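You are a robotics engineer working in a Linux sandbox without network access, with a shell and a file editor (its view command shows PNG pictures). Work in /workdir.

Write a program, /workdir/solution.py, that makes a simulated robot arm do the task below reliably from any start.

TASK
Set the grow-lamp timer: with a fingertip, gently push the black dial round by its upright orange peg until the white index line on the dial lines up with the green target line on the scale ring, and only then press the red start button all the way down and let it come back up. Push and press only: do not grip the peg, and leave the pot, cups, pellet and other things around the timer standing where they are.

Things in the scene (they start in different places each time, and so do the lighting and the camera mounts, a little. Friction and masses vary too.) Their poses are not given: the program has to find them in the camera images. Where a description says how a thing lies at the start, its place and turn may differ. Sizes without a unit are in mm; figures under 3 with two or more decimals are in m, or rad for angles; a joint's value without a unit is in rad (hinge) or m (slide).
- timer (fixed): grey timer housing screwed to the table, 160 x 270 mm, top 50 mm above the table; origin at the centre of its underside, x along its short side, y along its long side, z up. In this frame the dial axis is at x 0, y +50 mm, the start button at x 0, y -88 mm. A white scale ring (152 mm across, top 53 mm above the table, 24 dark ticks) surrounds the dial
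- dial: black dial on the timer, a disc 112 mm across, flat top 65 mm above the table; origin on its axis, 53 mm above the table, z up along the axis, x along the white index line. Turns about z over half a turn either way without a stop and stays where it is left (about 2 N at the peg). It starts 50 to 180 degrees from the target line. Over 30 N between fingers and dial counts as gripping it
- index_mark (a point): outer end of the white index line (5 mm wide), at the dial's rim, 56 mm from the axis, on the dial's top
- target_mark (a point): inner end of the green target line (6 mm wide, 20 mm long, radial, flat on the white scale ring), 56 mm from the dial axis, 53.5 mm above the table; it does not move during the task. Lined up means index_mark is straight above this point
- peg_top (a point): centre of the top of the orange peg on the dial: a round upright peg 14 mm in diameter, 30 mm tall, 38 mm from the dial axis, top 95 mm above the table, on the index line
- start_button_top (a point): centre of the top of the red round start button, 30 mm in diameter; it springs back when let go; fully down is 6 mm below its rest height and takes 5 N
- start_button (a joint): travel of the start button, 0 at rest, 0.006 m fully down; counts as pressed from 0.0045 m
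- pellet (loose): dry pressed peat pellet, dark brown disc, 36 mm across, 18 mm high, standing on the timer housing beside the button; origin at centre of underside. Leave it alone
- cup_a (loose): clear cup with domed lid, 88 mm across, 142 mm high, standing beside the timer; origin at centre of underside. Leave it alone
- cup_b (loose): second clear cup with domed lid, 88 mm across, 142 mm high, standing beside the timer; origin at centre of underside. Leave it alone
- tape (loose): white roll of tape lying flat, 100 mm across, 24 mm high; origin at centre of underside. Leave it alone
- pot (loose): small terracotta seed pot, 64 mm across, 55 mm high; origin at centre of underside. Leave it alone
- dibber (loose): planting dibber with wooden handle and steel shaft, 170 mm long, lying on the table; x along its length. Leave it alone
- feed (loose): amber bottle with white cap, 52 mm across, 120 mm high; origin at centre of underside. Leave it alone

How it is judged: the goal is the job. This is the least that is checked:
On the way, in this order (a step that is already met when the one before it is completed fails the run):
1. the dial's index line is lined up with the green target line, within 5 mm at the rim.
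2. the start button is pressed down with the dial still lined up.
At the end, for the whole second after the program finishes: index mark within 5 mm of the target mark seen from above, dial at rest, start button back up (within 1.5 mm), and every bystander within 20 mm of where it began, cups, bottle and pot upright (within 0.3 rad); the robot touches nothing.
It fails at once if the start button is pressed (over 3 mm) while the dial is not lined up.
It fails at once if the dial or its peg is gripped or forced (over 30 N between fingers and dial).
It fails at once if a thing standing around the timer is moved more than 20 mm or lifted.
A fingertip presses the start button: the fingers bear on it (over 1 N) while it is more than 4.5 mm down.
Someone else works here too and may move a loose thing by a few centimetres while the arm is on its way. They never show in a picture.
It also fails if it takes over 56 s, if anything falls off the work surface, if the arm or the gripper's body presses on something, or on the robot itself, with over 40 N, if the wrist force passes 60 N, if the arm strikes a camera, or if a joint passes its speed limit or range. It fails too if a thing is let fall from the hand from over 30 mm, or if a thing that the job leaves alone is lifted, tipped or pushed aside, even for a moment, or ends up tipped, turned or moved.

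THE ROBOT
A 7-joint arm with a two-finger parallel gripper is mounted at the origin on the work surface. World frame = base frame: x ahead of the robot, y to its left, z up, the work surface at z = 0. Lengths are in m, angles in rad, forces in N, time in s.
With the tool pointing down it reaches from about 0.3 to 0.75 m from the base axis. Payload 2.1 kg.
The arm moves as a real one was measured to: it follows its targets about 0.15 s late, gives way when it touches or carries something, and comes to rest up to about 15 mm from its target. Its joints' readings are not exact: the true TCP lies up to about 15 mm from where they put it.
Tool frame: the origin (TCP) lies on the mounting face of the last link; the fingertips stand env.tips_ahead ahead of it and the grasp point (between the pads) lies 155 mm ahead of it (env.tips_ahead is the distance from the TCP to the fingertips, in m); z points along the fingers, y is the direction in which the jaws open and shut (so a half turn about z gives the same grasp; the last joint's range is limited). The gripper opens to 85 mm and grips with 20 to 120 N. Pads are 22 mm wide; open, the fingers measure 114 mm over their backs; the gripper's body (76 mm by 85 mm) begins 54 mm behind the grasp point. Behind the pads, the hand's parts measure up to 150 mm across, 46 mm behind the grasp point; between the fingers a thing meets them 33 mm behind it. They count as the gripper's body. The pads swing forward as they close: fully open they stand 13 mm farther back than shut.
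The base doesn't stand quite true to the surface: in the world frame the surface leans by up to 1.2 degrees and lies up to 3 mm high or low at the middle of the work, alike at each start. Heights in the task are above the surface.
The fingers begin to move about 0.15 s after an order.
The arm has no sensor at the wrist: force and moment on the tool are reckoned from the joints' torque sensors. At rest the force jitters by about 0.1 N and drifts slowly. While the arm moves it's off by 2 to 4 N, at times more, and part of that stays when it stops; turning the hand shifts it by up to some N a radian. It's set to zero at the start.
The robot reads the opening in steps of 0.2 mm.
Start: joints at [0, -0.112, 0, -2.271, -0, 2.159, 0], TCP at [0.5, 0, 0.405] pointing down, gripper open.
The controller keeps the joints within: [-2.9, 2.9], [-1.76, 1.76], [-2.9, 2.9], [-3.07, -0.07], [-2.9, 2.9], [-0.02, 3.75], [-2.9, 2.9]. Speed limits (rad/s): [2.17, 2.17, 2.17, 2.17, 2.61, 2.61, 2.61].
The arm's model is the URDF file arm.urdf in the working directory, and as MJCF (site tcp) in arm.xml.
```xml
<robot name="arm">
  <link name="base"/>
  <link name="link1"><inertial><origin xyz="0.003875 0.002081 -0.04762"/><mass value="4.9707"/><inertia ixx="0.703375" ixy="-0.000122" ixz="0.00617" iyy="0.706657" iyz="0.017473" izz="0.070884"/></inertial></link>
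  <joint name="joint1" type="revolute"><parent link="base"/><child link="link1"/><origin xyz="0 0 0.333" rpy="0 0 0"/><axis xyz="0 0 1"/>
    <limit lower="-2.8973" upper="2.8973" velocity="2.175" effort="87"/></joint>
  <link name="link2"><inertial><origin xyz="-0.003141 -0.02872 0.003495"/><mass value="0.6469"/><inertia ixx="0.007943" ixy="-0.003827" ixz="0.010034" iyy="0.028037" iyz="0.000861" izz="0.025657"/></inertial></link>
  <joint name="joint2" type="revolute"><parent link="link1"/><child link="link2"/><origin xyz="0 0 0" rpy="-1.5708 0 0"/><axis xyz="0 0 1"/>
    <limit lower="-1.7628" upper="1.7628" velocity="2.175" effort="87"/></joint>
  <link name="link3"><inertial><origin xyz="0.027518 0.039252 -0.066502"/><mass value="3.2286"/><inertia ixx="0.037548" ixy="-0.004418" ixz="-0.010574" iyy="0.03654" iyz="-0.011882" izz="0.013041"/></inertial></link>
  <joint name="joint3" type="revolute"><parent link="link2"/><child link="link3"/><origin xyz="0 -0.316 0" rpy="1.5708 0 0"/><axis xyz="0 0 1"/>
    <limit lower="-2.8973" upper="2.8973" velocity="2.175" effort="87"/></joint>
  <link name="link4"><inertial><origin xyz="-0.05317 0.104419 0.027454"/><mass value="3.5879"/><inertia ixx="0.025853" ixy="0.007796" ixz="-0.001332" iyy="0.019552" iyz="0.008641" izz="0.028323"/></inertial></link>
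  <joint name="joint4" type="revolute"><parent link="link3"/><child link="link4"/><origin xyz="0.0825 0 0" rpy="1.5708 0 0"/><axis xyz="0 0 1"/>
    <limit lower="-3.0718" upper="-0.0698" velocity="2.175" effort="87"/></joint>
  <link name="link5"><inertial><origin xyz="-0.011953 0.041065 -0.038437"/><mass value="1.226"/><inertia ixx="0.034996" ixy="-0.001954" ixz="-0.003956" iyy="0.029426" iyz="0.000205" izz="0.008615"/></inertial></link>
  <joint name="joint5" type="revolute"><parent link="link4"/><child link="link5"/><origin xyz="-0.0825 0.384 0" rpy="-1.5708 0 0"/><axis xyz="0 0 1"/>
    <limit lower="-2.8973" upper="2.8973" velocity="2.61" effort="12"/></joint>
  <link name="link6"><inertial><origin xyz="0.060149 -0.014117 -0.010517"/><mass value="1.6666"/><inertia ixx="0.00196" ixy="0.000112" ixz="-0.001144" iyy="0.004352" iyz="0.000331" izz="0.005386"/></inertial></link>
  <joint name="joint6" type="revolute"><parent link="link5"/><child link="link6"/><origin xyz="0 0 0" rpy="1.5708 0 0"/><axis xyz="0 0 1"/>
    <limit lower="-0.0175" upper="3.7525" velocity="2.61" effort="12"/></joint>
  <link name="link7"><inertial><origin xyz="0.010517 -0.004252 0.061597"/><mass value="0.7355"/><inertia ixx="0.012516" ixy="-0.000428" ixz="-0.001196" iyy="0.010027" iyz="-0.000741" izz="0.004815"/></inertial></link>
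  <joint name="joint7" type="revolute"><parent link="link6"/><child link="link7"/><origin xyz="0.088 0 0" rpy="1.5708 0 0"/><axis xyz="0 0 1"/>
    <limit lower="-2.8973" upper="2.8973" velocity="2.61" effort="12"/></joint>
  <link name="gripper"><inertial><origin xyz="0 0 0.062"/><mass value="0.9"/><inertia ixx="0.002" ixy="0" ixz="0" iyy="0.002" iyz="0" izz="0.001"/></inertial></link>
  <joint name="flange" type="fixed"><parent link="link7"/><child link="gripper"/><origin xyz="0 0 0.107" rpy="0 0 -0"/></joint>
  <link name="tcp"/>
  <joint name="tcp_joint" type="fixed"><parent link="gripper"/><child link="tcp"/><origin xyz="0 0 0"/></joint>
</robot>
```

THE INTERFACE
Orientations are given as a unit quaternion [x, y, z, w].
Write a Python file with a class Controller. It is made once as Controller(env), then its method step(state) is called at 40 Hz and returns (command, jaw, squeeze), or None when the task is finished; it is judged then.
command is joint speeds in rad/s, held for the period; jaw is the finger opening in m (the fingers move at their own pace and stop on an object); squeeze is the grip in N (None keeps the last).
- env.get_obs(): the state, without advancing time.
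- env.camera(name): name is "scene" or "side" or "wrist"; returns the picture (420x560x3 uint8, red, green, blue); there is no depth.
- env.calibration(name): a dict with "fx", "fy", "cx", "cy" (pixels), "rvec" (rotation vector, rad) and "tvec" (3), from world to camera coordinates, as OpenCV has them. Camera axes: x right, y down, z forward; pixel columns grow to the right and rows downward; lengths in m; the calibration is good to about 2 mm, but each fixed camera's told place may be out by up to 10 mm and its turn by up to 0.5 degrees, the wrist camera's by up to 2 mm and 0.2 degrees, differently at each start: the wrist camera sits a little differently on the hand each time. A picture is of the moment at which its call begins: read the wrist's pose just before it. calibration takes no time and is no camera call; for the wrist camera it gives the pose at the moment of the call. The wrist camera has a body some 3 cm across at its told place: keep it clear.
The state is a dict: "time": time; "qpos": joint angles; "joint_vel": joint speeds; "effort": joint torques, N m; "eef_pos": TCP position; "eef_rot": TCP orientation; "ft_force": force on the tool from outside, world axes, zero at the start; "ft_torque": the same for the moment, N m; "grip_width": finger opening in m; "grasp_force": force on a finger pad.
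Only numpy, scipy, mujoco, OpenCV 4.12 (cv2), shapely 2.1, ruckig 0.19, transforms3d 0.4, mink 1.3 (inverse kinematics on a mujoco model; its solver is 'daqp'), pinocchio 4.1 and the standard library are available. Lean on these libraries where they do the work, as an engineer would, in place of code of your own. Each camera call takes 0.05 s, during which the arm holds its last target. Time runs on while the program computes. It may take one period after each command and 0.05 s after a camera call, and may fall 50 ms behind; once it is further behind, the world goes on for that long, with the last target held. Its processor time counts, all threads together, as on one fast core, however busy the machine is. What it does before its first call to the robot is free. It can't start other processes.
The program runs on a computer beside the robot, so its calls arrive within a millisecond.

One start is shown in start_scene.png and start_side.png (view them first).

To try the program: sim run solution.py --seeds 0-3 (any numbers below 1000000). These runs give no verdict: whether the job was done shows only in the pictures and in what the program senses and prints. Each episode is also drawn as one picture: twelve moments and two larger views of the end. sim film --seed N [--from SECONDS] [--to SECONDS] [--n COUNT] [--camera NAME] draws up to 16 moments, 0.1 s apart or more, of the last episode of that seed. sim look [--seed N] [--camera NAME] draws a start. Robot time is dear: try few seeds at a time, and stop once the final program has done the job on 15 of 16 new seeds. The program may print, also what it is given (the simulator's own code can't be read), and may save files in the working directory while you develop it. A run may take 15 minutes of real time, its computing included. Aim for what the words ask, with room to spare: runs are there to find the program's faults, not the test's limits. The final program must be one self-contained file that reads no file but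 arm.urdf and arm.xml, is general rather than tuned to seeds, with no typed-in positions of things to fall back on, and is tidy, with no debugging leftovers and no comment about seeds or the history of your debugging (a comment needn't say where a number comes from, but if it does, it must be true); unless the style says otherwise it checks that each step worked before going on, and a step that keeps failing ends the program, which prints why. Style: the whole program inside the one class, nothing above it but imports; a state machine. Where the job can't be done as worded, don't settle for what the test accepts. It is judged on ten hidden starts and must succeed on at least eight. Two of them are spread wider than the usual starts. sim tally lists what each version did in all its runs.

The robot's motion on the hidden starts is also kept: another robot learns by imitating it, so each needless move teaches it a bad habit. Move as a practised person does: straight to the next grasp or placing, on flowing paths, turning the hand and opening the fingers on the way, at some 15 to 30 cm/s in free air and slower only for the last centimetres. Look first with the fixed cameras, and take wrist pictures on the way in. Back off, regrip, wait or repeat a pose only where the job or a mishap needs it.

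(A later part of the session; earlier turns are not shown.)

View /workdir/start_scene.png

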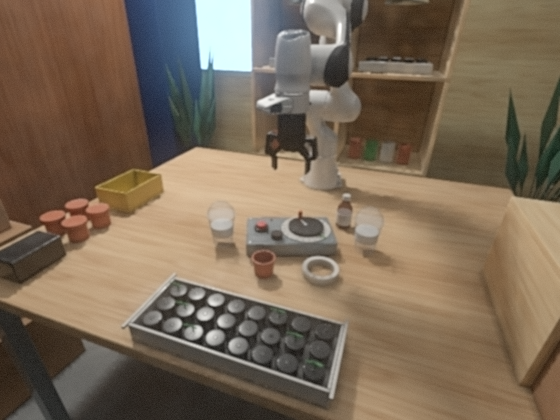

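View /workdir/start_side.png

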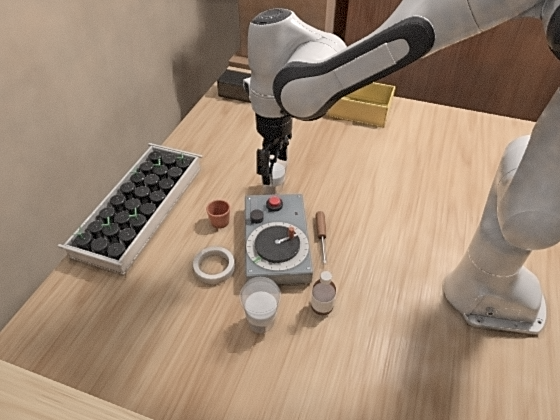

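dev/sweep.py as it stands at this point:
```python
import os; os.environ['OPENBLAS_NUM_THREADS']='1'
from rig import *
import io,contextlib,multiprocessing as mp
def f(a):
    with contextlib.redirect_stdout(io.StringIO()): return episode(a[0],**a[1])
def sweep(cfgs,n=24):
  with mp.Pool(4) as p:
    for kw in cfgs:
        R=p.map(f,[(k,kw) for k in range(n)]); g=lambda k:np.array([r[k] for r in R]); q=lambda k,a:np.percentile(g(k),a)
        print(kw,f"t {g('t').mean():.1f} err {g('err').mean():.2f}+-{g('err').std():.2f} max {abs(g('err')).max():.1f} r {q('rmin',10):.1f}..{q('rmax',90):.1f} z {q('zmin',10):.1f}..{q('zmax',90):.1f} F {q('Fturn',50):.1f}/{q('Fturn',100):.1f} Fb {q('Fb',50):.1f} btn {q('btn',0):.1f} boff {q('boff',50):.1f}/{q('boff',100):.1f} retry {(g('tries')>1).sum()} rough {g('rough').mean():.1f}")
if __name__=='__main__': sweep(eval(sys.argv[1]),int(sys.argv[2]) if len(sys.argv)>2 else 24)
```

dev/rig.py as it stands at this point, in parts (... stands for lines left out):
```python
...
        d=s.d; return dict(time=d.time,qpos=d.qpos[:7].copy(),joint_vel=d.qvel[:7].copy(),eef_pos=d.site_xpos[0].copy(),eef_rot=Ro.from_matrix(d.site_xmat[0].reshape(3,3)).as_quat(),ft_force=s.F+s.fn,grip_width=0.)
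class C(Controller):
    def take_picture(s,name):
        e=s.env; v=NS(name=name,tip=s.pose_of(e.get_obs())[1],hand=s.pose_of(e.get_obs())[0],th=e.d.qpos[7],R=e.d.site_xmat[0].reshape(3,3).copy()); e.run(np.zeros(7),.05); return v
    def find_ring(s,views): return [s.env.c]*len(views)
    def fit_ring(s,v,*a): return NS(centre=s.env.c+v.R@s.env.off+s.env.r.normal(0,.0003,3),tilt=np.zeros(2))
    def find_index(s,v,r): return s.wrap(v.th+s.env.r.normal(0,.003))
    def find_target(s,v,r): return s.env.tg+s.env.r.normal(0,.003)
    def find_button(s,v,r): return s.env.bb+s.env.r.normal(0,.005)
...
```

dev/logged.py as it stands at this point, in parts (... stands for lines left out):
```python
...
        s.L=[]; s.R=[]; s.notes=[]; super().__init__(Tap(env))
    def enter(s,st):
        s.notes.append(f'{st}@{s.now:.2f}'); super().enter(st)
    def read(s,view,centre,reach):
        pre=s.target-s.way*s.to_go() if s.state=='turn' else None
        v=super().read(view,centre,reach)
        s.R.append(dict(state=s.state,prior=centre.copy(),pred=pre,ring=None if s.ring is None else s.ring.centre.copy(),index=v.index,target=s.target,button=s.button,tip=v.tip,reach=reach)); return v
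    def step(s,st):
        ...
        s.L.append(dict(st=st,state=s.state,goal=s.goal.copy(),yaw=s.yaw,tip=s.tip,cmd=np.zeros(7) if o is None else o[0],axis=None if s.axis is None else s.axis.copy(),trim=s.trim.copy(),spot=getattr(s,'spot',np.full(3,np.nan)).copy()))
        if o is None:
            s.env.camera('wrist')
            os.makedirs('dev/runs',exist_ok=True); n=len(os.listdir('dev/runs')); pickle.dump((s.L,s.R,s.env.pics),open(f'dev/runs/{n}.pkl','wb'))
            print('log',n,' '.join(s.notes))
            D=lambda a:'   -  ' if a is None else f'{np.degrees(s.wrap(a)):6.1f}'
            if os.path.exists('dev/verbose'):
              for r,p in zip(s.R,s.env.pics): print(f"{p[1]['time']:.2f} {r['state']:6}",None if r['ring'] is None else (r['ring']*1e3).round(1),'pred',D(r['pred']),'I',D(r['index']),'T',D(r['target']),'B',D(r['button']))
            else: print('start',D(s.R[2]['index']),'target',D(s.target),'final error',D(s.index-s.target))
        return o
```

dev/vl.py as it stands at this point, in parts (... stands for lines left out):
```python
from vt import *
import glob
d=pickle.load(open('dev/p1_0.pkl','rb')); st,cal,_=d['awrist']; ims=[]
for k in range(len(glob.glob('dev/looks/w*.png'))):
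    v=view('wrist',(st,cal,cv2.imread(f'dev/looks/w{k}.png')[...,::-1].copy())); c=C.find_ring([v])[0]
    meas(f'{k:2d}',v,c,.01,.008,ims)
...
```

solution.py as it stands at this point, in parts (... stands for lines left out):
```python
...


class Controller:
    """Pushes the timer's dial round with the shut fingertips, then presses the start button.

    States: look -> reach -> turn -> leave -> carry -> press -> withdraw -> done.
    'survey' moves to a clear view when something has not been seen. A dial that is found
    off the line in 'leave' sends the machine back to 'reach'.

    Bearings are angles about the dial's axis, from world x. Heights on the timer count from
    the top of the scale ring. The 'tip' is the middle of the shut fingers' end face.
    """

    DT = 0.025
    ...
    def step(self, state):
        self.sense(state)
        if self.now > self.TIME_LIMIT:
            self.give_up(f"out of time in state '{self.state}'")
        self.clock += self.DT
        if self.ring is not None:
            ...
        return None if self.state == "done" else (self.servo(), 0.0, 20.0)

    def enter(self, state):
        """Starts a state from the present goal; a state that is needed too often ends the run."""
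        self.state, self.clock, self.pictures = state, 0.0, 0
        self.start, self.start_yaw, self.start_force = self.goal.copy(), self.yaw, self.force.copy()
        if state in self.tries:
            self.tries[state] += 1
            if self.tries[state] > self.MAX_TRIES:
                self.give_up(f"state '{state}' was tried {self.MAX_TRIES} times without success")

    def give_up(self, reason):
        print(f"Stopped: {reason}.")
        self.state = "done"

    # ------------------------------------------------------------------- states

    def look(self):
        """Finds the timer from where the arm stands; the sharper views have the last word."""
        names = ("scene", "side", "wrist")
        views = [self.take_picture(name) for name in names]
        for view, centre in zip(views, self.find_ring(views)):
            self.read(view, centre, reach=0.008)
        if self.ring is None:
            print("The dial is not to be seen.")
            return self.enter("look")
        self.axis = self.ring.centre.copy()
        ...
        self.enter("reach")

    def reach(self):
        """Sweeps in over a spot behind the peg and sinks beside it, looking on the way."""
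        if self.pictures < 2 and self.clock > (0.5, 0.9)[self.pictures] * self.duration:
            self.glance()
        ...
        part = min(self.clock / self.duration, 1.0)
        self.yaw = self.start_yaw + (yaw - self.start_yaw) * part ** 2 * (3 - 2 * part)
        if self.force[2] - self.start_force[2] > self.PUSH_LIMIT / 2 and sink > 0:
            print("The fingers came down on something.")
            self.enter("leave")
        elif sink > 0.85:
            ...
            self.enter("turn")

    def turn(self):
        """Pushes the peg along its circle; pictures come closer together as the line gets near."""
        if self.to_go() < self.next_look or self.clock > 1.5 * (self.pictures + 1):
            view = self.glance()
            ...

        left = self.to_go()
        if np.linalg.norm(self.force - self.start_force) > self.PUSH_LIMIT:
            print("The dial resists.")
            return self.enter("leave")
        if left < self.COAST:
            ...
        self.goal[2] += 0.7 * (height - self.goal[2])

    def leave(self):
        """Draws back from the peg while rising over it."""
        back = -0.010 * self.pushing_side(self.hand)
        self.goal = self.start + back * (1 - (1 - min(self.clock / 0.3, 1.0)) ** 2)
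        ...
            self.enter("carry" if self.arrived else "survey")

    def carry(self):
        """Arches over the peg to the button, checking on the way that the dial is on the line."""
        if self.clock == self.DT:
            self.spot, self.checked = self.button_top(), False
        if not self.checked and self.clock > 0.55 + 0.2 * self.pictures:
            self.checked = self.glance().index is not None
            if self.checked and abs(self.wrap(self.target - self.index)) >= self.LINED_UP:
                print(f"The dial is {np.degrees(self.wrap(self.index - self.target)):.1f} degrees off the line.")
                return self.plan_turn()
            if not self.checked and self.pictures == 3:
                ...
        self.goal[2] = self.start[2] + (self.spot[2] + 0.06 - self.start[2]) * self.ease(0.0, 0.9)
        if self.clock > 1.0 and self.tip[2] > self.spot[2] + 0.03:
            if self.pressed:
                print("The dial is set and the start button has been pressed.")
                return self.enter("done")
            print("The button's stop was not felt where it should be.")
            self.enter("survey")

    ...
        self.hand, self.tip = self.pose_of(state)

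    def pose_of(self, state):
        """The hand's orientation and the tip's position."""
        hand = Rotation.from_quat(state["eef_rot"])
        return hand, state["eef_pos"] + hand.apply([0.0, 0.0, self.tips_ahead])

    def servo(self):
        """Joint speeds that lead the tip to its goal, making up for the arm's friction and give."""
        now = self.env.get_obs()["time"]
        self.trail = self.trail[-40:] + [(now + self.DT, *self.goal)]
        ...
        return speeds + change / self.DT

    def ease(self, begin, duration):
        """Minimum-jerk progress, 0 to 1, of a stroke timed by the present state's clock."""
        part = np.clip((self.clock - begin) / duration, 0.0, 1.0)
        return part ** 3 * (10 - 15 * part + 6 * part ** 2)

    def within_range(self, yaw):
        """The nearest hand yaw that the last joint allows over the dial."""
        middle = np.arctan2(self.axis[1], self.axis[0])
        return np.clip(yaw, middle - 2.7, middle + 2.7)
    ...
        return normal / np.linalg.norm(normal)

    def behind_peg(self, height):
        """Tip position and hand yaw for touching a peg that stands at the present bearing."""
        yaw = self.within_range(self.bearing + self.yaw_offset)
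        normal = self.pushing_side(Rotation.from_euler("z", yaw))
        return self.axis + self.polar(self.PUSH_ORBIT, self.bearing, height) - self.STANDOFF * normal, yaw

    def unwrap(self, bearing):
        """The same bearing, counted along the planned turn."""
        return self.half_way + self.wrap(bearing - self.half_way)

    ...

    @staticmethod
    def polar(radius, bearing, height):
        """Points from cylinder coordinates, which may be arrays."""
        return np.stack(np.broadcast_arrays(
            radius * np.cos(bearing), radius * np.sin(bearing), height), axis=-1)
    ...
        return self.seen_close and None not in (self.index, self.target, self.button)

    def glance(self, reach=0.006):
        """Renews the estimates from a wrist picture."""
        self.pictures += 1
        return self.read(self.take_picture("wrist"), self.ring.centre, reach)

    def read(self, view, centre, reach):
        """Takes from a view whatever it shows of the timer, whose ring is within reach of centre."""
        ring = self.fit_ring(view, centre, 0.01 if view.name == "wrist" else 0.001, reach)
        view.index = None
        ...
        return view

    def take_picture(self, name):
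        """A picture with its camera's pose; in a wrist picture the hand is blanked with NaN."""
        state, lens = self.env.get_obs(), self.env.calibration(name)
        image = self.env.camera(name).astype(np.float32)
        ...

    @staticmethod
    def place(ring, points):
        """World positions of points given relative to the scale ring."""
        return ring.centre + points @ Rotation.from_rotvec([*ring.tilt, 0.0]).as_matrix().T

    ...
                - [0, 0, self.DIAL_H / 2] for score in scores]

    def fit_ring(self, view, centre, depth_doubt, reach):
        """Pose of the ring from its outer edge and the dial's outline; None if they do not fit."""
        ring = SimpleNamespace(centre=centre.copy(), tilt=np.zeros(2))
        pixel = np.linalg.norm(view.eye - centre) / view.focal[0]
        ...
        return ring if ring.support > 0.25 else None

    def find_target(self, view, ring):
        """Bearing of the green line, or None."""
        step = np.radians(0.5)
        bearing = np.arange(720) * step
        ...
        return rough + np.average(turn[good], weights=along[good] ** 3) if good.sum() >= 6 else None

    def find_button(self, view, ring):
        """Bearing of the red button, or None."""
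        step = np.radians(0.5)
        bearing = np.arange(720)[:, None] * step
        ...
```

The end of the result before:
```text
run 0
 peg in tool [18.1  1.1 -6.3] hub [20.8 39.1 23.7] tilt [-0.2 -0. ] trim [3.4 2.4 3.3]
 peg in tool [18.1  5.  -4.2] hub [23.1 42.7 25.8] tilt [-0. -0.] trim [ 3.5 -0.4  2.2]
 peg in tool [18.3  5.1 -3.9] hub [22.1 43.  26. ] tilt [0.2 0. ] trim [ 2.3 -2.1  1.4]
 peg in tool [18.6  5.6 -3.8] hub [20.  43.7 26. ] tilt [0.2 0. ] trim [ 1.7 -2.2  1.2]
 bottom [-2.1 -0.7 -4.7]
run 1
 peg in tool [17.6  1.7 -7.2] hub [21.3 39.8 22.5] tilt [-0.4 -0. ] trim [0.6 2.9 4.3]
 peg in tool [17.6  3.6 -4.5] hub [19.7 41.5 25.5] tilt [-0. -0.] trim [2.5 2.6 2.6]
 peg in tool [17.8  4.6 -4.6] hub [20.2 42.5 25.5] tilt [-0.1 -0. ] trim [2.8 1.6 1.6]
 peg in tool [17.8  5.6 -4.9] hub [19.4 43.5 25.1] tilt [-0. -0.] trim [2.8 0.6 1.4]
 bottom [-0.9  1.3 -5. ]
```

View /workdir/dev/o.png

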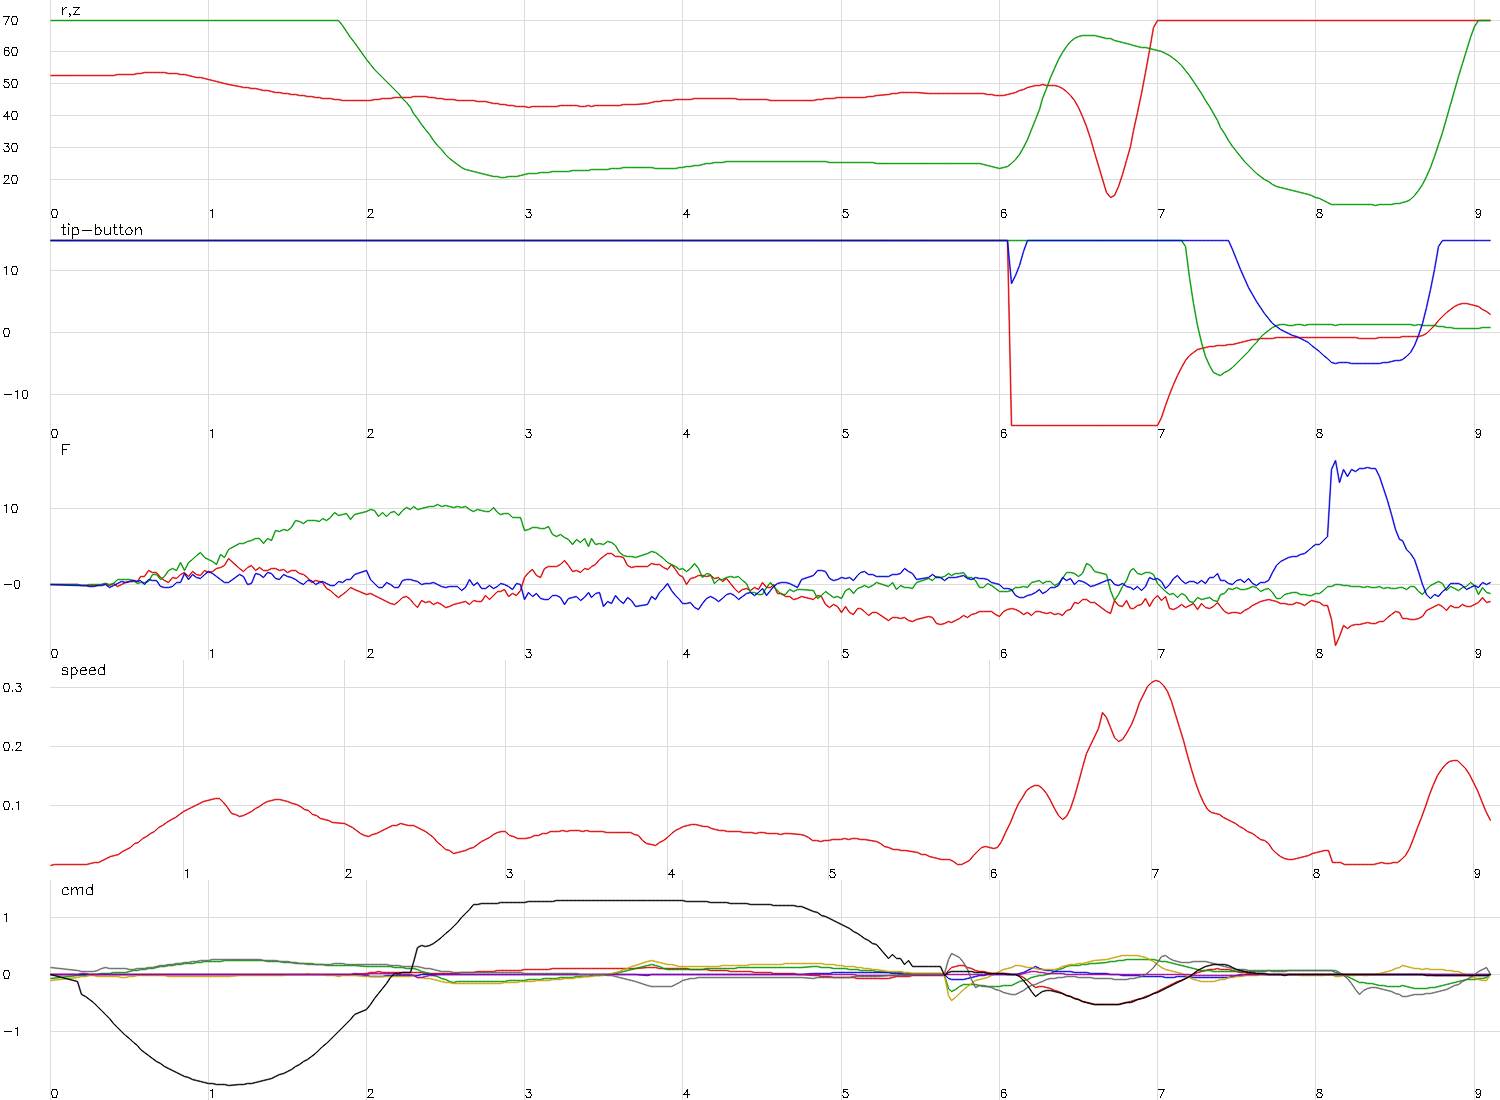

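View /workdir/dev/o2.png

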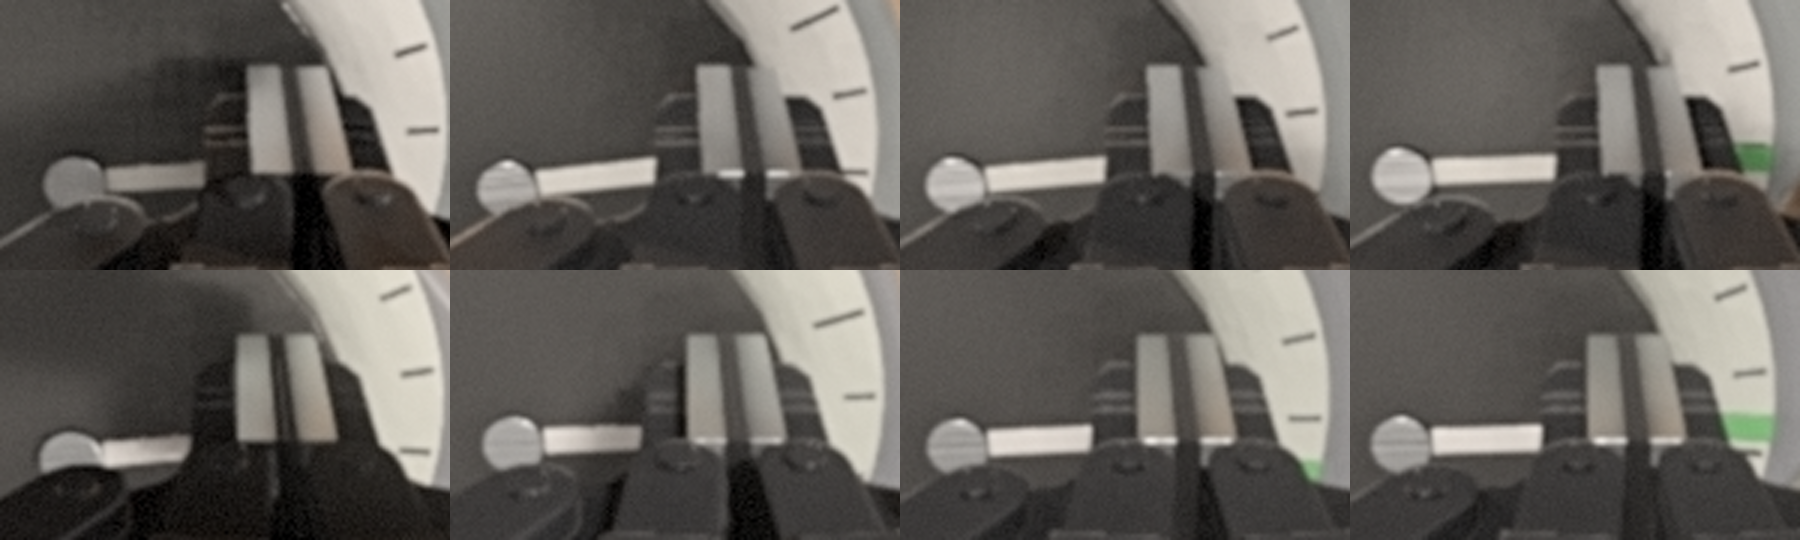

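```bash
cd /workdir && cat > solution.py <<'E'
from types import SimpleNamespace

import cv2
import mink
import mujoco
import numpy as np
from scipy.ndimage import gaussian_filter1d
from scipy.spatial.transform import Rotation


class Controller:
    """Pushes the timer's dial round with the shut fingertips, then presses the start button.

    States: look -> reach -> turn -> leave -> carry -> press -> withdraw -> done.
    After a mishap, or when something has not been seen, 'survey' moves to a clear view and
    the job is taken up again from what that shows.

    Bearings are angles about the dial's axis, from world x. Heights on the timer count from
    the top of the scale ring. The 'tip' is the middle of the shut fingers' end face.
    """

    DT = 0.025
    TIME_LIMIT = 50.0
    MAX_TRIES = 4

    # The timer.
    RING_Z, RING_R = 0.053, 0.076
    DIAL_H, DIAL_R = 0.012, 0.056
    PEG_H, PEG_ORBIT = 0.042, 0.038
    BUTTON_H, BUTTON_R, BUTTON_ORBIT, BUTTON_TRAVEL = 0.018, 0.015, 0.138, 0.006

    # Turning the dial.
    PUSH_H, CLEAR_H = 0.023, 0.060      # tip heights: beside the peg, and safely over it
    STANDOFF = 0.018                    # from the tip to the axis of a peg that it touches
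    RUN_UP = 0.3                        # the tip comes down this far short of the peg
    FOLLOW = 0.85                       # share of the dial's turn that the hand makes with it
    SLANT = 0.2                         # the hand ends this far behind, to keep the line in view
    TURN_SPEED, CREEP_SPEED, TURN_ACCEL = 1.2, 0.16, 2.0
    COAST = 0.02                        # the dial runs on this far after the order to stop
    LINED_UP = np.radians(2.5)
    JAM_FORCE, JAM_STRETCH = 10.0, 0.018

    # Pressing the button.
    PRESS_SPEED, PRESS_FORCE = 0.035, 10.0

    # The arm follows its target as if on springs, at the joints and at the hand, against friction.
    DELAY, SLUGGISHNESS = 0.075, 0.14
    JOINT_SPRING = np.array([40.0, 30.0, 50.0, 25.0, 35.0, 25.0, 10.0])
    JOINT_DAMPER = np.array([5.3, 7.6, 4.7, 5.0, 3.0, 1.4, 1.2])
    JOINT_FRICTION = np.array([0.73, 0.51, 0.68, 1.08, 0.68, 0.65, 0.38])
    HAND_SPRING = np.array([700.0, 700.0, 700.0, 13.0, 13.0, 13.0])
    HAND_DAMPER = np.array([37.0, 37.0, 37.0, 2.0, 2.0, 2.0])
    TRIM_GAIN = 1.6
    TOP_SPEEDS = np.array([1.5, 1.5, 1.5, 1.5, 1.5, 1.5, 2.2])

    def __init__(self, env):
        cv2.setNumThreads(1)
        model = mujoco.MjModel.from_xml_path("arm.xml")
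        self.arm = mink.Configuration(model)
        self.hand_task = mink.FrameTask("tcp", "site", position_cost=1.0, orientation_cost=0.5)
        self.elbow_task = mink.PostureTask(model, cost=[0, 0, 0.1, 0, 0, 0, 0])
        self.limits = [mink.ConfigurationLimit(model, min_distance_from_limits=0.08),
                       mink.VelocityLimit(model, {model.joint(k).name: self.TOP_SPEEDS[k] for k in range(7)})]

        self.env, self.tips_ahead = env, env.tips_ahead
        state = env.get_obs()
        self.arm.update(state["qpos"])
        self.elbow_task.set_target(state["qpos"])
        self.usual_force = np.zeros(3)                  # follows the reading's drift
        self.sense(state)
        self.goal = self.tip.copy()                     # where the tip is led
        self.yaw = self.hand.as_euler("xyz")[2]         # where the hand is turned
        self.trail = [(self.now, *self.goal)]           # past goals, with their times
        self.trim = np.zeros(3)                         # integral of the tip's error
        self.stretch = 0.0                              # how far the tip is held off its target
        self.sliding = np.zeros(7)                      # each joint's last direction, -1 to 1
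        self.lead = np.zeros(7)                         # how far the joint targets run ahead

        self.ring = None                                # the scale ring's centre and tilt
        self.axis = None                                # that centre, smoothed between pictures
        self.index = self.target = self.button = None   # bearings
        self.seen_close = set()                         # what the wrist camera has shown
        self.tries = dict.fromkeys(("look", "survey", "reach", "carry"), 0)
        self.enter("look")

    def step(self, state):
        self.sense(state)
        self.clock += self.DT
        if self.ring is not None:
            self.axis += 0.15 * (self.ring.centre - self.axis)
        if self.now > self.TIME_LIMIT:
            self.give_up(f"out of time in state '{self.state}'")
        elif self.state == "turn" and state["grip_width"] > 0.004:
            self.give_up("the fingers have not shut")
        else:
            getattr(self, self.state)()
        return None if self.state == "done" else (self.servo(), 0.0, 20.0)

    def enter(self, state):
        """Starts a state from the present goal; a state that is needed too often ends the run."""
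        self.state, self.clock, self.pictures = state, 0.0, 0
        self.start, self.start_yaw, self.start_force = self.goal.copy(), self.yaw, self.usual_force.copy()
        if state in self.tries:
            self.tries[state] += 1
            if self.tries[state] > self.MAX_TRIES:
                self.give_up(f"state '{state}' was tried {self.MAX_TRIES} times without success")

    def give_up(self, reason):
        print(f"Stopped: {reason}.")
        self.state = "done"

    # ------------------------------------------------------------------- states

    def look(self):
        """Finds the timer from where the arm stands; the sharper views have the last word."""
        views = [self.take_picture(name) for name in ("scene", "side", "wrist")]
        for view, centre in zip(views, self.find_ring(views)):
            self.read(view, centre, reach=0.008)
        if self.ring is None:
            print("The dial is not to be seen.")
            return self.enter("look")
        self.axis = self.ring.centre.copy()
        self.decide()

    def survey(self):
        """Brings the whole ring into the wrist camera's view and looks at it afresh."""
        viewpoint = self.axis + self.polar(0.05, self.yaw, 0.15)
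        self.goal = self.start + (viewpoint - self.start) * self.ease(0.0, 1.2)
        if self.clock > 1.3:
            self.index = None
            self.glance(reach=0.008 if "ring" in self.seen_close else 0.025)
            self.decide()

    def decide(self):
        """Goes on to whatever the latest estimates call for."""
        if None in (self.index, self.target, self.button) or "ring" not in self.seen_close:
            print("The ring, a line or the button has not been seen: moving to a better view.")
            self.enter("survey")
        elif abs(self.wrap(self.target - self.index)) < self.LINED_UP:
            self.begin_carry()
        else:
            self.begin_reach()

    def begin_reach(self):
        """Picks the short way round, and which flat side of the fingers is to push."""
        error = self.wrap(self.target - self.index)
        self.way, self.half_way = np.sign(error), self.index + error / 2
        self.bearing, self.speed = self.index - self.way * self.RUN_UP, 0.0
        self.standoff, self.arrived = self.STANDOFF, False

        def cost(side):
            """The turn of the hand to get there, and above all what the last joint cannot make."""
            yaws = self.yaw_at(np.array([self.bearing, self.index + error]), side)
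            return abs(yaws[0] - self.yaw) + 20 * np.abs(yaws - self.within_range(yaws)).max()

        self.side = min(np.pi / 2 + np.pi * np.arange(-4, 4), key=cost)
        spot, yaw = self.behind_peg(self.CLEAR_H)
        self.duration = max(0.6, np.linalg.norm(spot - self.goal) / 0.15, abs(yaw - self.yaw) / 1.35)
        self.enter("reach")

    def reach(self):
        """Sweeps in over a spot behind the peg and sinks beside it, looking on the way."""
        if self.pictures < 2 and self.clock > (0.55, 0.9)[self.pictures] * self.duration:
            self.glance()
        self.bearing += 0.15 * (self.unwrap(self.index) - self.way * self.RUN_UP - self.bearing)
        spot, yaw = self.behind_peg(self.CLEAR_H)
        sink = self.ease(0.68 * self.duration, 0.32 * self.duration + 0.4)
        self.goal = self.start + (spot - self.start) * self.ease(0.0, self.duration)
        self.goal[2] -= (self.CLEAR_H - self.PUSH_H) * sink
        part = min(self.clock / self.duration, 1.0)
        self.yaw = self.start_yaw + (yaw - self.start_yaw) * part ** 2 * (3 - 2 * part)
        if sink > 0 and self.force[2] - self.usual_force[2] > self.JAM_FORCE:
            print("The fingers came down on something.")
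            self.enter("leave")
        elif sink > 0.85 and part == 1.0:
            self.next_look = 0.5 * self.to_go()
            self.enter("turn")

    def turn(self):
        """Pushes the peg along its circle; pictures come closer together as the line gets near."""
        if self.to_go() < self.next_look:
            view = self.glance(expected=self.target - self.way * self.to_go())
            if view.index is not None:
                peg = self.place(self.ring, self.polar(self.PEG_ORBIT, view.index, self.PUSH_H))
                gap = (peg - view.tip) @ self.pushing_side(view.hand)
                if gap < self.STANDOFF / 2:
                    print("The fingers have slipped past the peg.")
                    return self.enter("leave")
                if gap < self.STANDOFF + 0.004:
                    self.standoff = gap
            self.next_look = 0.33 * self.to_go() if self.to_go() > 0.2 else -np.inf

        left = self.to_go()
        if np.linalg.norm(self.force - self.usual_force) > self.JAM_FORCE or self.stretch > self.JAM_STRETCH:
            print("The dial resists.")
            return self.enter("leave")
        if left < self.COAST:
            self.arrived = True
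            return self.enter("leave")
        braking = max(left - self.speed * (self.DELAY + self.SLUGGISHNESS) - 0.06, 0.0)
        self.speed = min(self.TURN_SPEED, self.speed + 1.5 * self.TURN_ACCEL * self.DT,
                         np.sqrt(self.CREEP_SPEED ** 2 + 2 * self.TURN_ACCEL * braking))
        self.bearing += self.way * self.speed * self.DT
        height = self.goal[2]
        self.goal, self.yaw = self.behind_peg(self.PUSH_H)
        self.goal[2] += 0.7 * (height - self.goal[2])

    def leave(self):
        """Draws back from the peg while rising over it."""
        back = -0.010 * self.pushing_side(self.hand)
        self.goal = self.start + back * (1 - (1 - min(self.clock / 0.3, 1.0)) ** 2)
        self.goal[2] = self.start[2] + (self.axis[2] + self.CLEAR_H - self.start[2]) * self.ease(0.05, 0.55)
        if self.arrived and self.clock > 0.4:
            self.begin_carry()
        elif self.clock > 0.6:
            self.enter("survey")

    def begin_carry(self):
        self.spot, self.checked = self.button_top(), False
        self.enter("carry")

    def carry(self):
        """Arches over the peg to the button, checking on the way that the dial is on the line."""
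        if self.pictures < 2 and self.clock > (0.2, 0.65)[self.pictures]:
            view = self.glance(expected=self.target)
            if view.index is not None:
                self.checked = "target" in self.seen_close
                if self.checked and abs(self.wrap(self.index - self.target)) > self.LINED_UP:
                    print(f"The dial is {np.degrees(self.wrap(self.index - self.target)):.1f} degrees off the line.")
                    return self.begin_reach()
            if self.pictures == 2 and not self.checked:
                print("The dial's setting could not be checked: moving to a better view.")
                return self.enter("survey")
        self.spot += 0.2 * (self.button_top() - self.spot)
        top = max(self.axis[2] + self.CLEAR_H, self.start[2])
        self.goal = self.start + (self.spot - self.start) * self.ease(0.0, 1.15)
        self.goal[2] = (top + (self.start[2] - top) * np.exp(-self.clock / 0.06)
                        + (self.spot[2] + 0.004 - top) * self.ease(0.55, 0.95))
        if self.clock > 1.3:
            self.enter("press")

    def press(self):
        """Goes straight down until the button is felt to stand on its stop."""
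        self.goal[2] -= self.PRESS_SPEED * self.DT
        beyond_stop = self.spot[2] - self.BUTTON_TRAVEL - self.tip[2]
        felt = self.force[2] - self.start_force[2] > self.PRESS_FORCE
        if felt or beyond_stop > 0.007 or self.clock > 1.5:
            self.pressed = felt and abs(beyond_stop) < 0.005
            self.enter("withdraw")

    def withdraw(self):
        """Lets the button up and lifts clear of it."""
        self.goal[2] = self.start[2] + (self.spot[2] + 0.06 - self.start[2]) * self.ease(0.0, 0.85)
        if self.clock > 0.9 and self.tip[2] > self.spot[2] + 0.03:
            if self.pressed:
                print("The dial is set and the start button has been pressed.")
                self.enter("done")
            else:
                print("The button's stop was not felt where it should be.")
                self.enter("survey")

    # ----------------------------------------------------------------- geometry

    def yaw_at(self, bearing, side):
        """The hand yaw that keeps one side of the fingers facing the peg at this bearing."""
        target = self.unwrap(self.target)
        return target + self.FOLLOW * (bearing - target) + side - self.way * self.SLANT

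    def within_range(self, yaw):
        """The nearest hand yaw that the last joint allows over the dial."""
        middle = np.arctan2(self.axis[1], self.axis[0])
        return np.clip(yaw, middle - 2.65, middle + 2.65)

    def pushing_side(self, hand):
        """The level normal of the fingers' pushing side, for an orientation of the hand."""
        normal = hand.apply([self.way * np.sin(self.side), 0.0, 0.0]) * [1, 1, 0]
        return normal / np.linalg.norm(normal)

    def behind_peg(self, height):
        """Tip position and hand yaw for touching a peg that stands at the present bearing."""
        yaw = self.within_range(self.yaw_at(self.bearing, self.side))
        normal = self.pushing_side(Rotation.from_euler("z", yaw))
        return self.axis + self.polar(self.PEG_ORBIT, self.bearing, height) - self.STANDOFF * normal, yaw

    def to_go(self):
        """The angle left to turn, if the peg lies against the fingers where they are now."""
        normal = self.pushing_side(self.hand)
        ahead = ((self.tip - self.ring.centre) @ normal + self.standoff) / self.PEG_ORBIT
        peg = np.arctan2(normal[1], normal[0]) - self.way * np.arccos(np.clip(ahead, -1.0, 1.0))
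        return self.way * (self.unwrap(self.target) - self.unwrap(peg))

    def button_top(self):
        return self.place(self.ring, self.polar(self.BUTTON_ORBIT, self.button, self.BUTTON_H))

    def unwrap(self, bearing):
        """The same bearing, counted along the planned turn."""
        return self.half_way + self.wrap(bearing - self.half_way)

    @staticmethod
    def wrap(angle):
        return (angle + np.pi) % (2 * np.pi) - np.pi

    @staticmethod
    def polar(radius, bearing, height):
        """Points from cylinder coordinates, which may be arrays."""
        return np.stack(np.broadcast_arrays(radius * np.cos(bearing), radius * np.sin(bearing), height), axis=-1)

    @staticmethod
    def place(ring, points):
        """World positions of points given relative to the scale ring."""
        return ring.centre + points @ Rotation.from_rotvec([*ring.tilt, 0.0]).as_matrix().T

    # ------------------------------------------------------------------- motion

    def sense(self, state):
        self.now, self.force = state["time"], np.array(state["ft_force"])
        self.usual_force += 0.07 * (self.force - self.usual_force)
        self.hand, self.tip = self.pose_of(state)

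    def pose_of(self, state):
        """The hand's orientation and the tip's position."""
        hand = Rotation.from_quat(state["eef_rot"])
        return hand, state["eef_pos"] + hand.apply([0.0, 0.0, self.tips_ahead])

    def ease(self, begin, duration):
        """Minimum-jerk progress, 0 to 1, of a stroke timed by the present state's clock."""
        part = np.clip((self.clock - begin) / duration, 0.0, 1.0)
        return part ** 3 * (10 - 15 * part + 6 * part ** 2)

    def servo(self):
        """Joint speeds that lead the tip to its goal, making up for the arm's friction and give."""
        # The tip is compared with where an evenly lagging arm would have it by now.
        self.trail = self.trail[-40:] + [(self.env.get_obs()["time"] + self.DT, *self.goal)]
        times, *path = np.transpose(self.trail)
        ages = np.arange(0.0, 0.6, self.DT)
        due = np.average([np.interp(self.now - self.DELAY - ages, times, values) for values in path],
                         axis=1, weights=np.exp(-ages / self.SLUGGISHNESS))
        self.stretch = np.linalg.norm(due + self.trim - self.tip)
        on_button = self.state in ("press", "withdraw") and self.tip[2] < self.spot[2]
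        if not on_button:
            self.trim = np.clip(self.trim + self.TRIM_GAIN * (due - self.tip) * self.DT, -0.015, 0.015)

        tcp = self.goal + self.trim + [0.0, 0.0, self.tips_ahead]
        down = mink.SO3.from_rpy_radians(np.pi, 0.0, self.yaw)
        self.hand_task.set_target(mink.SE3.from_rotation_and_translation(down, tcp))
        speeds = mink.solve_ik(self.arm, [self.hand_task, self.elbow_task], self.DT, "daqp",
                               damping=1e-6, limits=self.limits)
        self.arm.integrate_inplace(speeds, self.DT)

        # The joint targets run ahead by what friction and uneven damping take of the springs.
        self.sliding = np.clip(self.sliding + speeds * self.DT / 0.004, -1.0, 1.0)
        jacobian = self.arm.get_frame_jacobian("tcp", "site")
        spring = np.diag(self.JOINT_SPRING) + jacobian.T * self.HAND_SPRING @ jacobian
        damper = np.diag(self.JOINT_DAMPER) + jacobian.T * self.HAND_DAMPER @ jacobian
        lead = np.linalg.solve(spring, self.JOINT_FRICTION * self.sliding + damper @ speeds)
        lead -= self.SLUGGISHNESS * speeds
        command = np.clip(speeds + 0.3 * (lead - self.lead) / self.DT, -self.TOP_SPEEDS, self.TOP_SPEEDS)
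        self.lead += (command - speeds) * self.DT
        return command

    # ------------------------------------------------------------------- vision

    def glance(self, reach=0.006, expected=None):
        """Renews the estimates from a wrist picture."""
        self.pictures += 1
        return self.read(self.take_picture("wrist"), self.ring.centre, reach, expected)

    def read(self, view, centre, reach, expected=None):
        """Takes from a view whatever it shows of the timer, whose ring is within reach of centre."""
        ring = self.fit_ring(view, centre, reach)
        if ring is not None:
            view.index = self.find_index(view, ring, expected)
            found = {"ring": ring, "index": view.index,
                     "target": self.find_target(view, ring), "button": self.find_button(view, ring)}
            for name, value in found.items():
                if value is not None:
                    setattr(self, name, value)
                    if view.close:
                        self.seen_close.add(name)
        return view

    def take_picture(self, name):
        """A picture with its camera's pose; in a wrist picture the hand is blanked with NaN."""
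        state, lens = self.env.get_obs(), self.env.calibration(name)
        image = self.env.camera(name).astype(np.float32)
        turn = Rotation.from_rotvec(np.ravel(lens["rvec"])).as_matrix()
        hand, tip = self.pose_of(state)
        view = SimpleNamespace(
            image=image, close=name == "wrist", hand=hand, tip=tip, index=None,
            turn=turn, eye=-turn.T @ np.ravel(lens["tvec"]),
            focal=np.array([lens["fx"], lens["fy"]]), middle=np.array([lens["cx"], lens["cy"]]))
        if view.close:
            # Outlines of a finger and of its linkage, in the tool's y and z.
            gap = state["grip_width"] / 2
            end = self.tips_ahead - 0.013 * (gap / 0.0425) ** 2
            finger = [(gap, end + 0.003), (gap + 0.010, end + 0.003), (gap + 0.016, end - 0.008),
                      (gap + 0.016, 0.1), (gap, 0.1)]
            linkage = [(gap, end - 0.046), (gap + 0.032, end - 0.046), (0.062 + gap / 3, 0.08), (0.0, 0.08)]
            hidden = np.zeros(image.shape[:2], np.uint8)
            for sign in (-1, 1):
                for outline in (finger, linkage):
                    corners = [(x, sign * y, z) for y, z in outline for x in (-0.011, 0.04)]
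                    pixels = self.project(view, hand.apply(corners) + state["eef_pos"])
                    cv2.fillConvexPoly(hidden, cv2.convexHull(pixels.round().astype(np.int32)), 1)
            image[hidden > 0] = np.nan
        return view

    def find_ring(self, views):
        """Each view's rough centre of the ring: a dark disc in a white band, anywhere in reach."""
        cell, half = 0.004, 22
        x, y = np.meshgrid(np.arange(0.15, 0.9, cell), np.arange(-0.6, 0.6, cell))
        plane = np.dstack([x, y, np.full_like(x, self.RING_Z + self.DIAL_H / 2)])
        radius = cell * np.hypot(*np.mgrid[-half:half + 1, -half:half + 1])
        pattern = np.select([radius < self.DIAL_R, radius < self.RING_R], [-1.0, 1.3], 0.0)
        scores = []
        for view in views:
            blue = self.colours(view, plane)[2]
            blue = np.nan_to_num(blue, nan=np.nanmean(blue))
            scores.append(cv2.matchTemplate(blue, pattern.astype(np.float32), cv2.TM_CCOEFF_NORMED))
        slack = np.ones((9, 9), np.uint8)       # the views disagree by their calibration errors
        agreed = sum(cv2.dilate(score, slack) for score in scores)
        near = cv2.dilate((agreed == agreed.max()).astype(np.uint8), slack)
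        centres = plane[half:-half, half:-half].reshape(-1, 3) - [0.0, 0.0, self.DIAL_H / 2]
        return [centres[np.argmax(score * near)] for score in scores]

    def fit_ring(self, view, centre, reach):
        """Pose of the ring from its outer edge and the dial's outline; None if they do not fit."""
        ring = SimpleNamespace(centre=centre.copy(), tilt=np.zeros(2))
        doubt = np.array([0.05, 0.05, 0.01 if view.close else 0.001, 0.004, 0.004])
        pixel = np.linalg.norm(view.eye - centre) / view.focal[0]
        bearing = np.tile(np.linspace(0, 2 * np.pi, 120, endpoint=False), 2)
        outer = np.arange(240) >= 120
        radius = np.where(outer, self.RING_R, self.DIAL_R - 0.0005)
        outward = self.polar(1.0, bearing, 0.0)
        for width in np.maximum([reach, reach / 2, 0.0, 0.0], 2.5 * pixel):
            # The dial's outline is its foot on the near side and its bevelled top on the far side.
            far = outward @ (view.eye - ring.centre) < self.DIAL_R
            height = np.where(far & ~outer, self.DIAL_H - 0.0015, 0.0)
            across = np.arange(-width - pixel, width + 1.25 * pixel, pixel / 2)
            points = self.polar(radius[:, None] + across, bearing[:, None], height[:, None])
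            light = self.colours(view, self.place(ring, points)).mean(0) ** 2 / 255
            where, strength = self.peaks((light[:, 4:] - light[:, :-4]) * np.where(outer, -1, 1)[:, None])
            found = np.isfinite(where) & (strength > 10)
            miss = (across[2] + where * pixel / 2)[found]

            # Robust least squares on how the edges move outward with the ring's place and tilt.
            ray = self.place(ring, self.polar(radius, bearing, height)) - view.eye
            lean = np.sum(ray * outward, axis=1) / -ray[:, 2]
            lever = lean * radius - height
            slope = np.c_[outward[:, :2], lean, lever * outward[:, 1], -lever * outward[:, 0]][found]
            drift, shift = np.r_[ring.centre - centre, ring.tilt], np.zeros(5)
            for scale in np.geomspace(width, pixel, 6):
                weight = (1 + ((miss - slope @ shift) / scale) ** 2) ** -2 / pixel ** 2
                shift = np.linalg.solve(slope.T * weight @ slope + np.diag(doubt ** -2),
                                        slope.T @ (weight * miss) - drift / doubt ** 2)
            ring.centre += shift[:3]
            ring.tilt += shift[3:]
        support = np.sum(np.abs(miss - slope @ shift) < pixel) / len(bearing)
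        return ring if support > 0.35 else None

    def find_index(self, view, ring, expected):
        """Bearing of the white line, sought by the peg or, if that is hidden, where expected."""
        bearing = np.radians(np.arange(0.0, 360.0, 2.0))
        peg = self.polar(self.PEG_ORBIT, bearing[:, None], np.linspace(self.DIAL_H, self.PEG_H, 7))
        red, green, blue = self.colours(view, self.place(ring, peg))
        orange = self.row_means((2 * red - green - blue) / (red + green + blue + 60))
        orange = gaussian_filter1d(np.nan_to_num(orange), 2.5, mode="wrap")
        rough = bearing[np.argmax(orange)] if orange.max() > 0.15 else expected
        if rough is None:
            return None

        along, across = np.arange(0.010, 0.054, 0.001), np.linspace(-0.013, 0.013, 105)
        points = self.polar(along[:, None], rough, self.DIAL_H) + self.polar(across, rough + np.pi / 2, 0.0)
        red, green, blue = self.colours(view, self.place(ring, points))
        shade = (red + green + blue) / 3
        rise = shade[:, 6:] - shade[:, :-6]
        # Both edges of the line must show, 5 mm apart, with nothing orange on them.
        line = np.sqrt(np.maximum(rise[:, :-20], 0) * np.maximum(-rise[:, 20:], 0))
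        line[cv2.dilate((red - blue > 0.3 * red).astype(np.uint8), np.ones((3, 31)))[:, 13:-13] > 0] = np.nan
        where, strength = self.peaks(line)
        found = np.isfinite(where) & (strength > 12)
        if found.sum() < 6:
            return None
        along = along[found]
        turn = np.arctan2(np.interp(where[found] + 13, np.arange(len(across)), across), along)
        good = np.abs(turn - np.median(turn)) * along < 0.0008
        return rough + np.average(turn[good], weights=along[good] ** 3) if good.sum() >= 6 else None

    def find_target(self, view, ring):
        """Bearing of the green line, or None."""
        bearing = np.linspace(0, 2 * np.pi, 720, endpoint=False)
        points = self.polar(np.linspace(0.063, 0.074, 8), bearing[:, None], 0.0005)
        red, green, blue = self.colours(view, self.place(ring, points))
        tint = self.row_means((2 * green - red - blue) / (red + green + blue + 60))
        pixel = np.linalg.norm(view.eye - ring.centre) / view.focal[0]
        return self.bump(tint, (0.0045 + 2.5 * pixel) / 0.068, 0.05 if view.close else 0.025)

    def find_button(self, view, ring):
        """Bearing of the red button, or None."""
        bearing = np.linspace(0, 2 * np.pi, 720, endpoint=False)
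        radius = self.BUTTON_ORBIT + np.linspace(-0.5, 0.5, 7) * self.BUTTON_R
        points = self.polar(radius, bearing[:, None], self.BUTTON_H - 0.002)
        red, green, blue = self.colours(view, self.place(ring, points))
        redness = (red - green - 1.5 * np.abs(green - blue)) / (red + green + blue + 60)
        return self.bump(np.maximum(redness, 0).mean(1), 1.4 * self.BUTTON_R / self.BUTTON_ORBIT, 0.06)

    @staticmethod
    def project(view, points):
        rays = (points - view.eye) @ view.turn.T
        return rays[..., :2] / np.maximum(rays[..., 2:], 1e-3) * view.focal + view.middle

    def colours(self, view, points):
        """Red, green and blue at a 2-D array of world points; NaN where they cannot be seen."""
        pixels = self.project(view, points).astype(np.float32)
        return np.moveaxis(cv2.remap(view.image, pixels, None, cv2.INTER_LINEAR, borderValue=(np.nan,) * 3), -1, 0)

    @staticmethod
    def row_means(rows):
        """Mean of each row's values that are not NaN; NaN if those are under a third of it."""
        count = np.isfinite(rows).sum(1)
        return np.where(3 * count >= rows.shape[1], np.nansum(rows, 1) / np.maximum(count, 1), np.nan)

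    @staticmethod
    def peaks(rows):
        """Sub-sample place and height of each row's maximum; the place is NaN at an end or a gap."""
        best = np.argmax(np.nan_to_num(rows, nan=-1e9), axis=1)
        padded = np.pad(rows, ((0, 0), (1, 1)), constant_values=np.nan)
        left, top, right = (padded[np.arange(len(rows)), best + k] for k in range(3))
        return best + 0.5 * (right - left) / (2 * top - left - right + 1e-9), top

    @staticmethod
    def bump(profile, half_width, least):
        """Bearing of the clearest bump in a profile round the circle; None if low or part hidden."""
        step = 2 * np.pi / len(profile)
        flank = round(half_width / step)
        profile = gaussian_filter1d(profile, 2.0, mode="wrap", truncate=2.0)
        height = np.nan_to_num(profile - np.maximum(np.roll(profile, flank), np.roll(profile, -flank)))
        best = np.argmax(height)
        span = np.arange(best - flank, best + flank + 1)
        mass = np.maximum(profile.take(span, mode="wrap") - (profile[best] - 0.7 * height[best]), 0)
        if height[best] < least or not np.isfinite(mass).all():
            return None
        return step * np.average(span, weights=mass)
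E
python - <<'E'
s=open('/workdir/dev/rig.py').read()
s=s.replace("v=NS(name=name,","v=NS(close=name=='wrist',index=None,").replace("def find_index(s,v,r):","def find_index(s,v,r,x):")
open('/workdir/dev/rig.py','w').write(s)
s=open('/workdir/dev/logged.py').read()
s=s.replace("centre,reach):","centre,reach,expected=None):").replace("centre,reach)\n","centre,reach,expected)\n").replace("pre=s.target-s.way*s.to_go() if s.state=='turn' else None","pre=expected")
open('/workdir/dev/logged.py','w').write(s)
E
cat > dev/replay.py <<'E'
import sys,pickle,numpy as np,cv2,glob
sys.path.insert(0,'/workdir')
from solution import Controller
class Env:
    tips_ahead=.1734
    def get_obs(s): return s.p[0]
    def calibration(s,n): return s.p[1]
    def camera(s,n): return s.p[2]
class K(Controller):
    def bump(s,p,h,l):
        r=Controller.bump(p,h,l); lo,hi=0,.5
        for _ in range(9):
            m=(lo+hi)/2
            if Controller.bump(p,h,m) is None: hi=m
            else: lo=m
        s.h.append(lo); return r
env=Env(); d0=pickle.load(open('/workdir/dev/p1_0.pkl','rb')); env.p=d0['awrist']; C=K(env)
D=lambda a:'   -   ' if a is None else f'{np.degrees(C.wrap(a)):7.1f}'
def view(n,p): env.p=p; return C.take_picture(n)
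def meas(tag,v,c,reach,exp):
    r=C.fit_ring(v,c,reach); C.h=[]
    if r is None: print(tag,'no ring'); return
    print(tag,(r.centre*1e3).round(1),'I',D(C.find_index(v,r,exp)),'T',D(C.find_target(v,r)),'B',D(C.find_button(v,r)),np.round(C.h,3)); return r
if __name__=='__main__':
  if sys.argv[1]=='looks':
    for f in sorted(glob.glob('dev/looks/w*.png'),key=lambda f:int(f[11:-4])):
        v=view('wrist',(*d0['awrist'][:2],cv2.imread(f)[...,::-1].copy())); meas(f[10:-4],v,C.find_ring([v])[0],.008,None)
  else:
    for n in sys.argv[1:]:
        L,R,pics=pickle.load(open(f'dev/runs/{n}.pkl','rb')); print('run',n)
        for r,p in zip(R,pics): meas(f"{p[1]['time']:.2f} {r['state']:6}",view(p[0],p[1:]),r['prior'],r['reach'],r['pred'])
        meas('end',view('wrist',pics[-1][1:]),R[-1]['ring'],.006,R[-1]['target'])
E
python dev/sweep.py "[{}]" 48; python dev/replay.py 0 1; python dev/replay.py looks
```

```text
{} t 8.0 err 0.30+-0.60 max 1.6 r 39.0..48.0 z 19.5..26.8 F 3.6/6.7 Fb 13.9 btn 6.0 boff 2.5/4.7 retry 0 rough 16.2
run 0
0.00 look   [533.5  10.1  53.7] I    -    T    -2.7 B  -119.5 [0.044 0.103]
0.05 look   [541.1  22.4  51.1] I   153.5 T    -2.2 B  -121.7 [0.055 0.146]
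0.10 look   [555.3   7.8  57.4] I   154.4 T    -0.6 B  -119.0 [0.144 0.189]
0.70 reach  [554.8   8.3  57.1] I   154.4 T    -    B  -119.0 [0.    0.195]
1.20 reach  [553.3   9.6  57.2] I    -    T    -0.6 B  -118.7 [0.205 0.189]
2.95 turn   [555.7  11.2  57.3] I   106.8 T    -    B    -    [0.    0.002]
4.00 turn   [557.2   8.1  56.6] I    41.9 T    -    B    -    [0.    0.001]
4.45 turn   [556.6   6.6  56.1] I    14.4 T    -    B    -    [0.    0.001]
4.62 turn   [556.2   6.2  55.9] I     4.0 T    -    B    -    [0 0]
5.85 survey [556.    5.5  56.1] I    -0.0 T    -0.7 B    -    [0.211 0.004]
6.45 carry  [554.5   5.4  56. ] I     0.5 T    -0.7 B    -    [0.201 0.004]
end [550.4   8.5  55.1] I     0.4 T    -0.7 B  -118.5 [0.241 0.085]
run 1
0.00 look   [538.7  50.7  51.3] I  -150.1 T    53.3 B   -66.6 [0.029 0.067]
0.05 look   [522.3  49.6  52. ] I  -145.1 T    53.3 B   -71.5 [0.068 0.192]
0.10 look   [532.   41.8  56.9] I  -145.4 T    55.4 B    -    [0.138 0.03 ]
1.12 reach  [532.3  42.6  56.4] I  -145.3 T    -    B   -69.8 [0.    0.192]
1.93 reach  [531.8  44.8  56.2] I    -    T    55.5 B   -69.2 [0.198 0.17 ]
3.70 turn   [532.9  46.9  57.1] I   166.7 T    -    B    -    [0.    0.003]
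4.75 turn   [534.2  46.2  57.2] I    96.0 T    -    B    -    [0 0]
5.22 turn   [534.2  45.3  56.8] I    69.8 T    -    B    -    [0 0]
5.47 turn   [534.2  45.   56.8] I    60.5 T    -    B    -    [0 0]
6.60 carry  [533.7  43.8  56.7] I    54.7 T    55.5 B    -    [0.178 0.004]
end no ring
w0 [555.3   7.8  57.4] I   154.4 T    -0.6 B  -119.1 [0.145 0.19 ]
w1 [532.   41.8  56.9] I  -145.4 T    55.5 B    -    [0.136 0.03 ]
w2 [571.8  69.   56.5] I  -173.2 T    32.4 B  -102.2 [0.134 0.188]
w3 [558.8 -89.9  58.5] I   156.5 T    69.8 B   -74.8 [0.145 0.21 ]
w4 [ 548.3 -128.    56.1] I   139.9 T    -    B   -75.4 [0.    0.215]
w5 [504.6 162.   54.4] I   135.7 T   -13.3 B   -95.7 [0.163 0.205]
w6 [499.   68.9  57.1] I   173.0 T    48.1 B   -90.9 [0.156 0.194]
w7 [572.4 130.7  56.8] I  -150.5 T   -33.7 B   -86.9 [0.094 0.14 ]
w8 [481.8 150.3  56.1] I   156.2 T     7.2 B   -62.0 [0.171 0.171]
w9 [507.4 -73.2  57.2] I   142.2 T    39.1 B   -87.8 [0.137 0.167]
w10 [619.5 -28.1  57.3] I   132.7 T    -3.5 B  -107.0 [0.136 0.185]
w11 [546.4  87.   55.8] I   133.1 T    11.8 B  -128.3 [0.152 0.198]
w12 [497.4  65.8  57. ] I   123.0 T   -47.3 B  -100.1 [0.155 0.169]
w13 [478.1 225.1  56.1] I  -164.7 T    16.1 B   -80.4 [0.147 0.149]
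w14 [498.1 -73.6  57. ] I   -99.2 T    58.3 B   -65.7 [0.124 0.137]
w15 [576.7 211.2  57.9] I   130.3 T    -    B  -121.7 [0.    0.167]
w16 [456.4  66.1  56.4] I   139.8 T    43.5 B   -84.6 [0.156 0.16 ]
w17 [ 601.1 -134.1   59.2] I  -154.1 T    -    B   -84.8 [0.001 0.2  ]
w18 [474.  151.2  56.3] I   139.0 T    28.0 B  -109.3 [0.167 0.195]
w19 [576.3  32.5  56.9] I   151.7 T     8.5 B  -122.0 [0.135 0.16 ]
w20 [473.8 112.3  56. ] I  -161.5 T     8.2 B   -96.9 [0.168 0.199]
w21 [500.9 160.   55.9] I  -172.4 T     1.0 B   -90.1 [0.133 0.144]
w22 [456.  -22.2  55.2] I  -116.1 T    43.1 B   -72.8 [0.155 0.203]
w23 [489.2 183.8  57.2] I   173.2 T    38.9 B   -96.8 [0.169 0.18 ]
```

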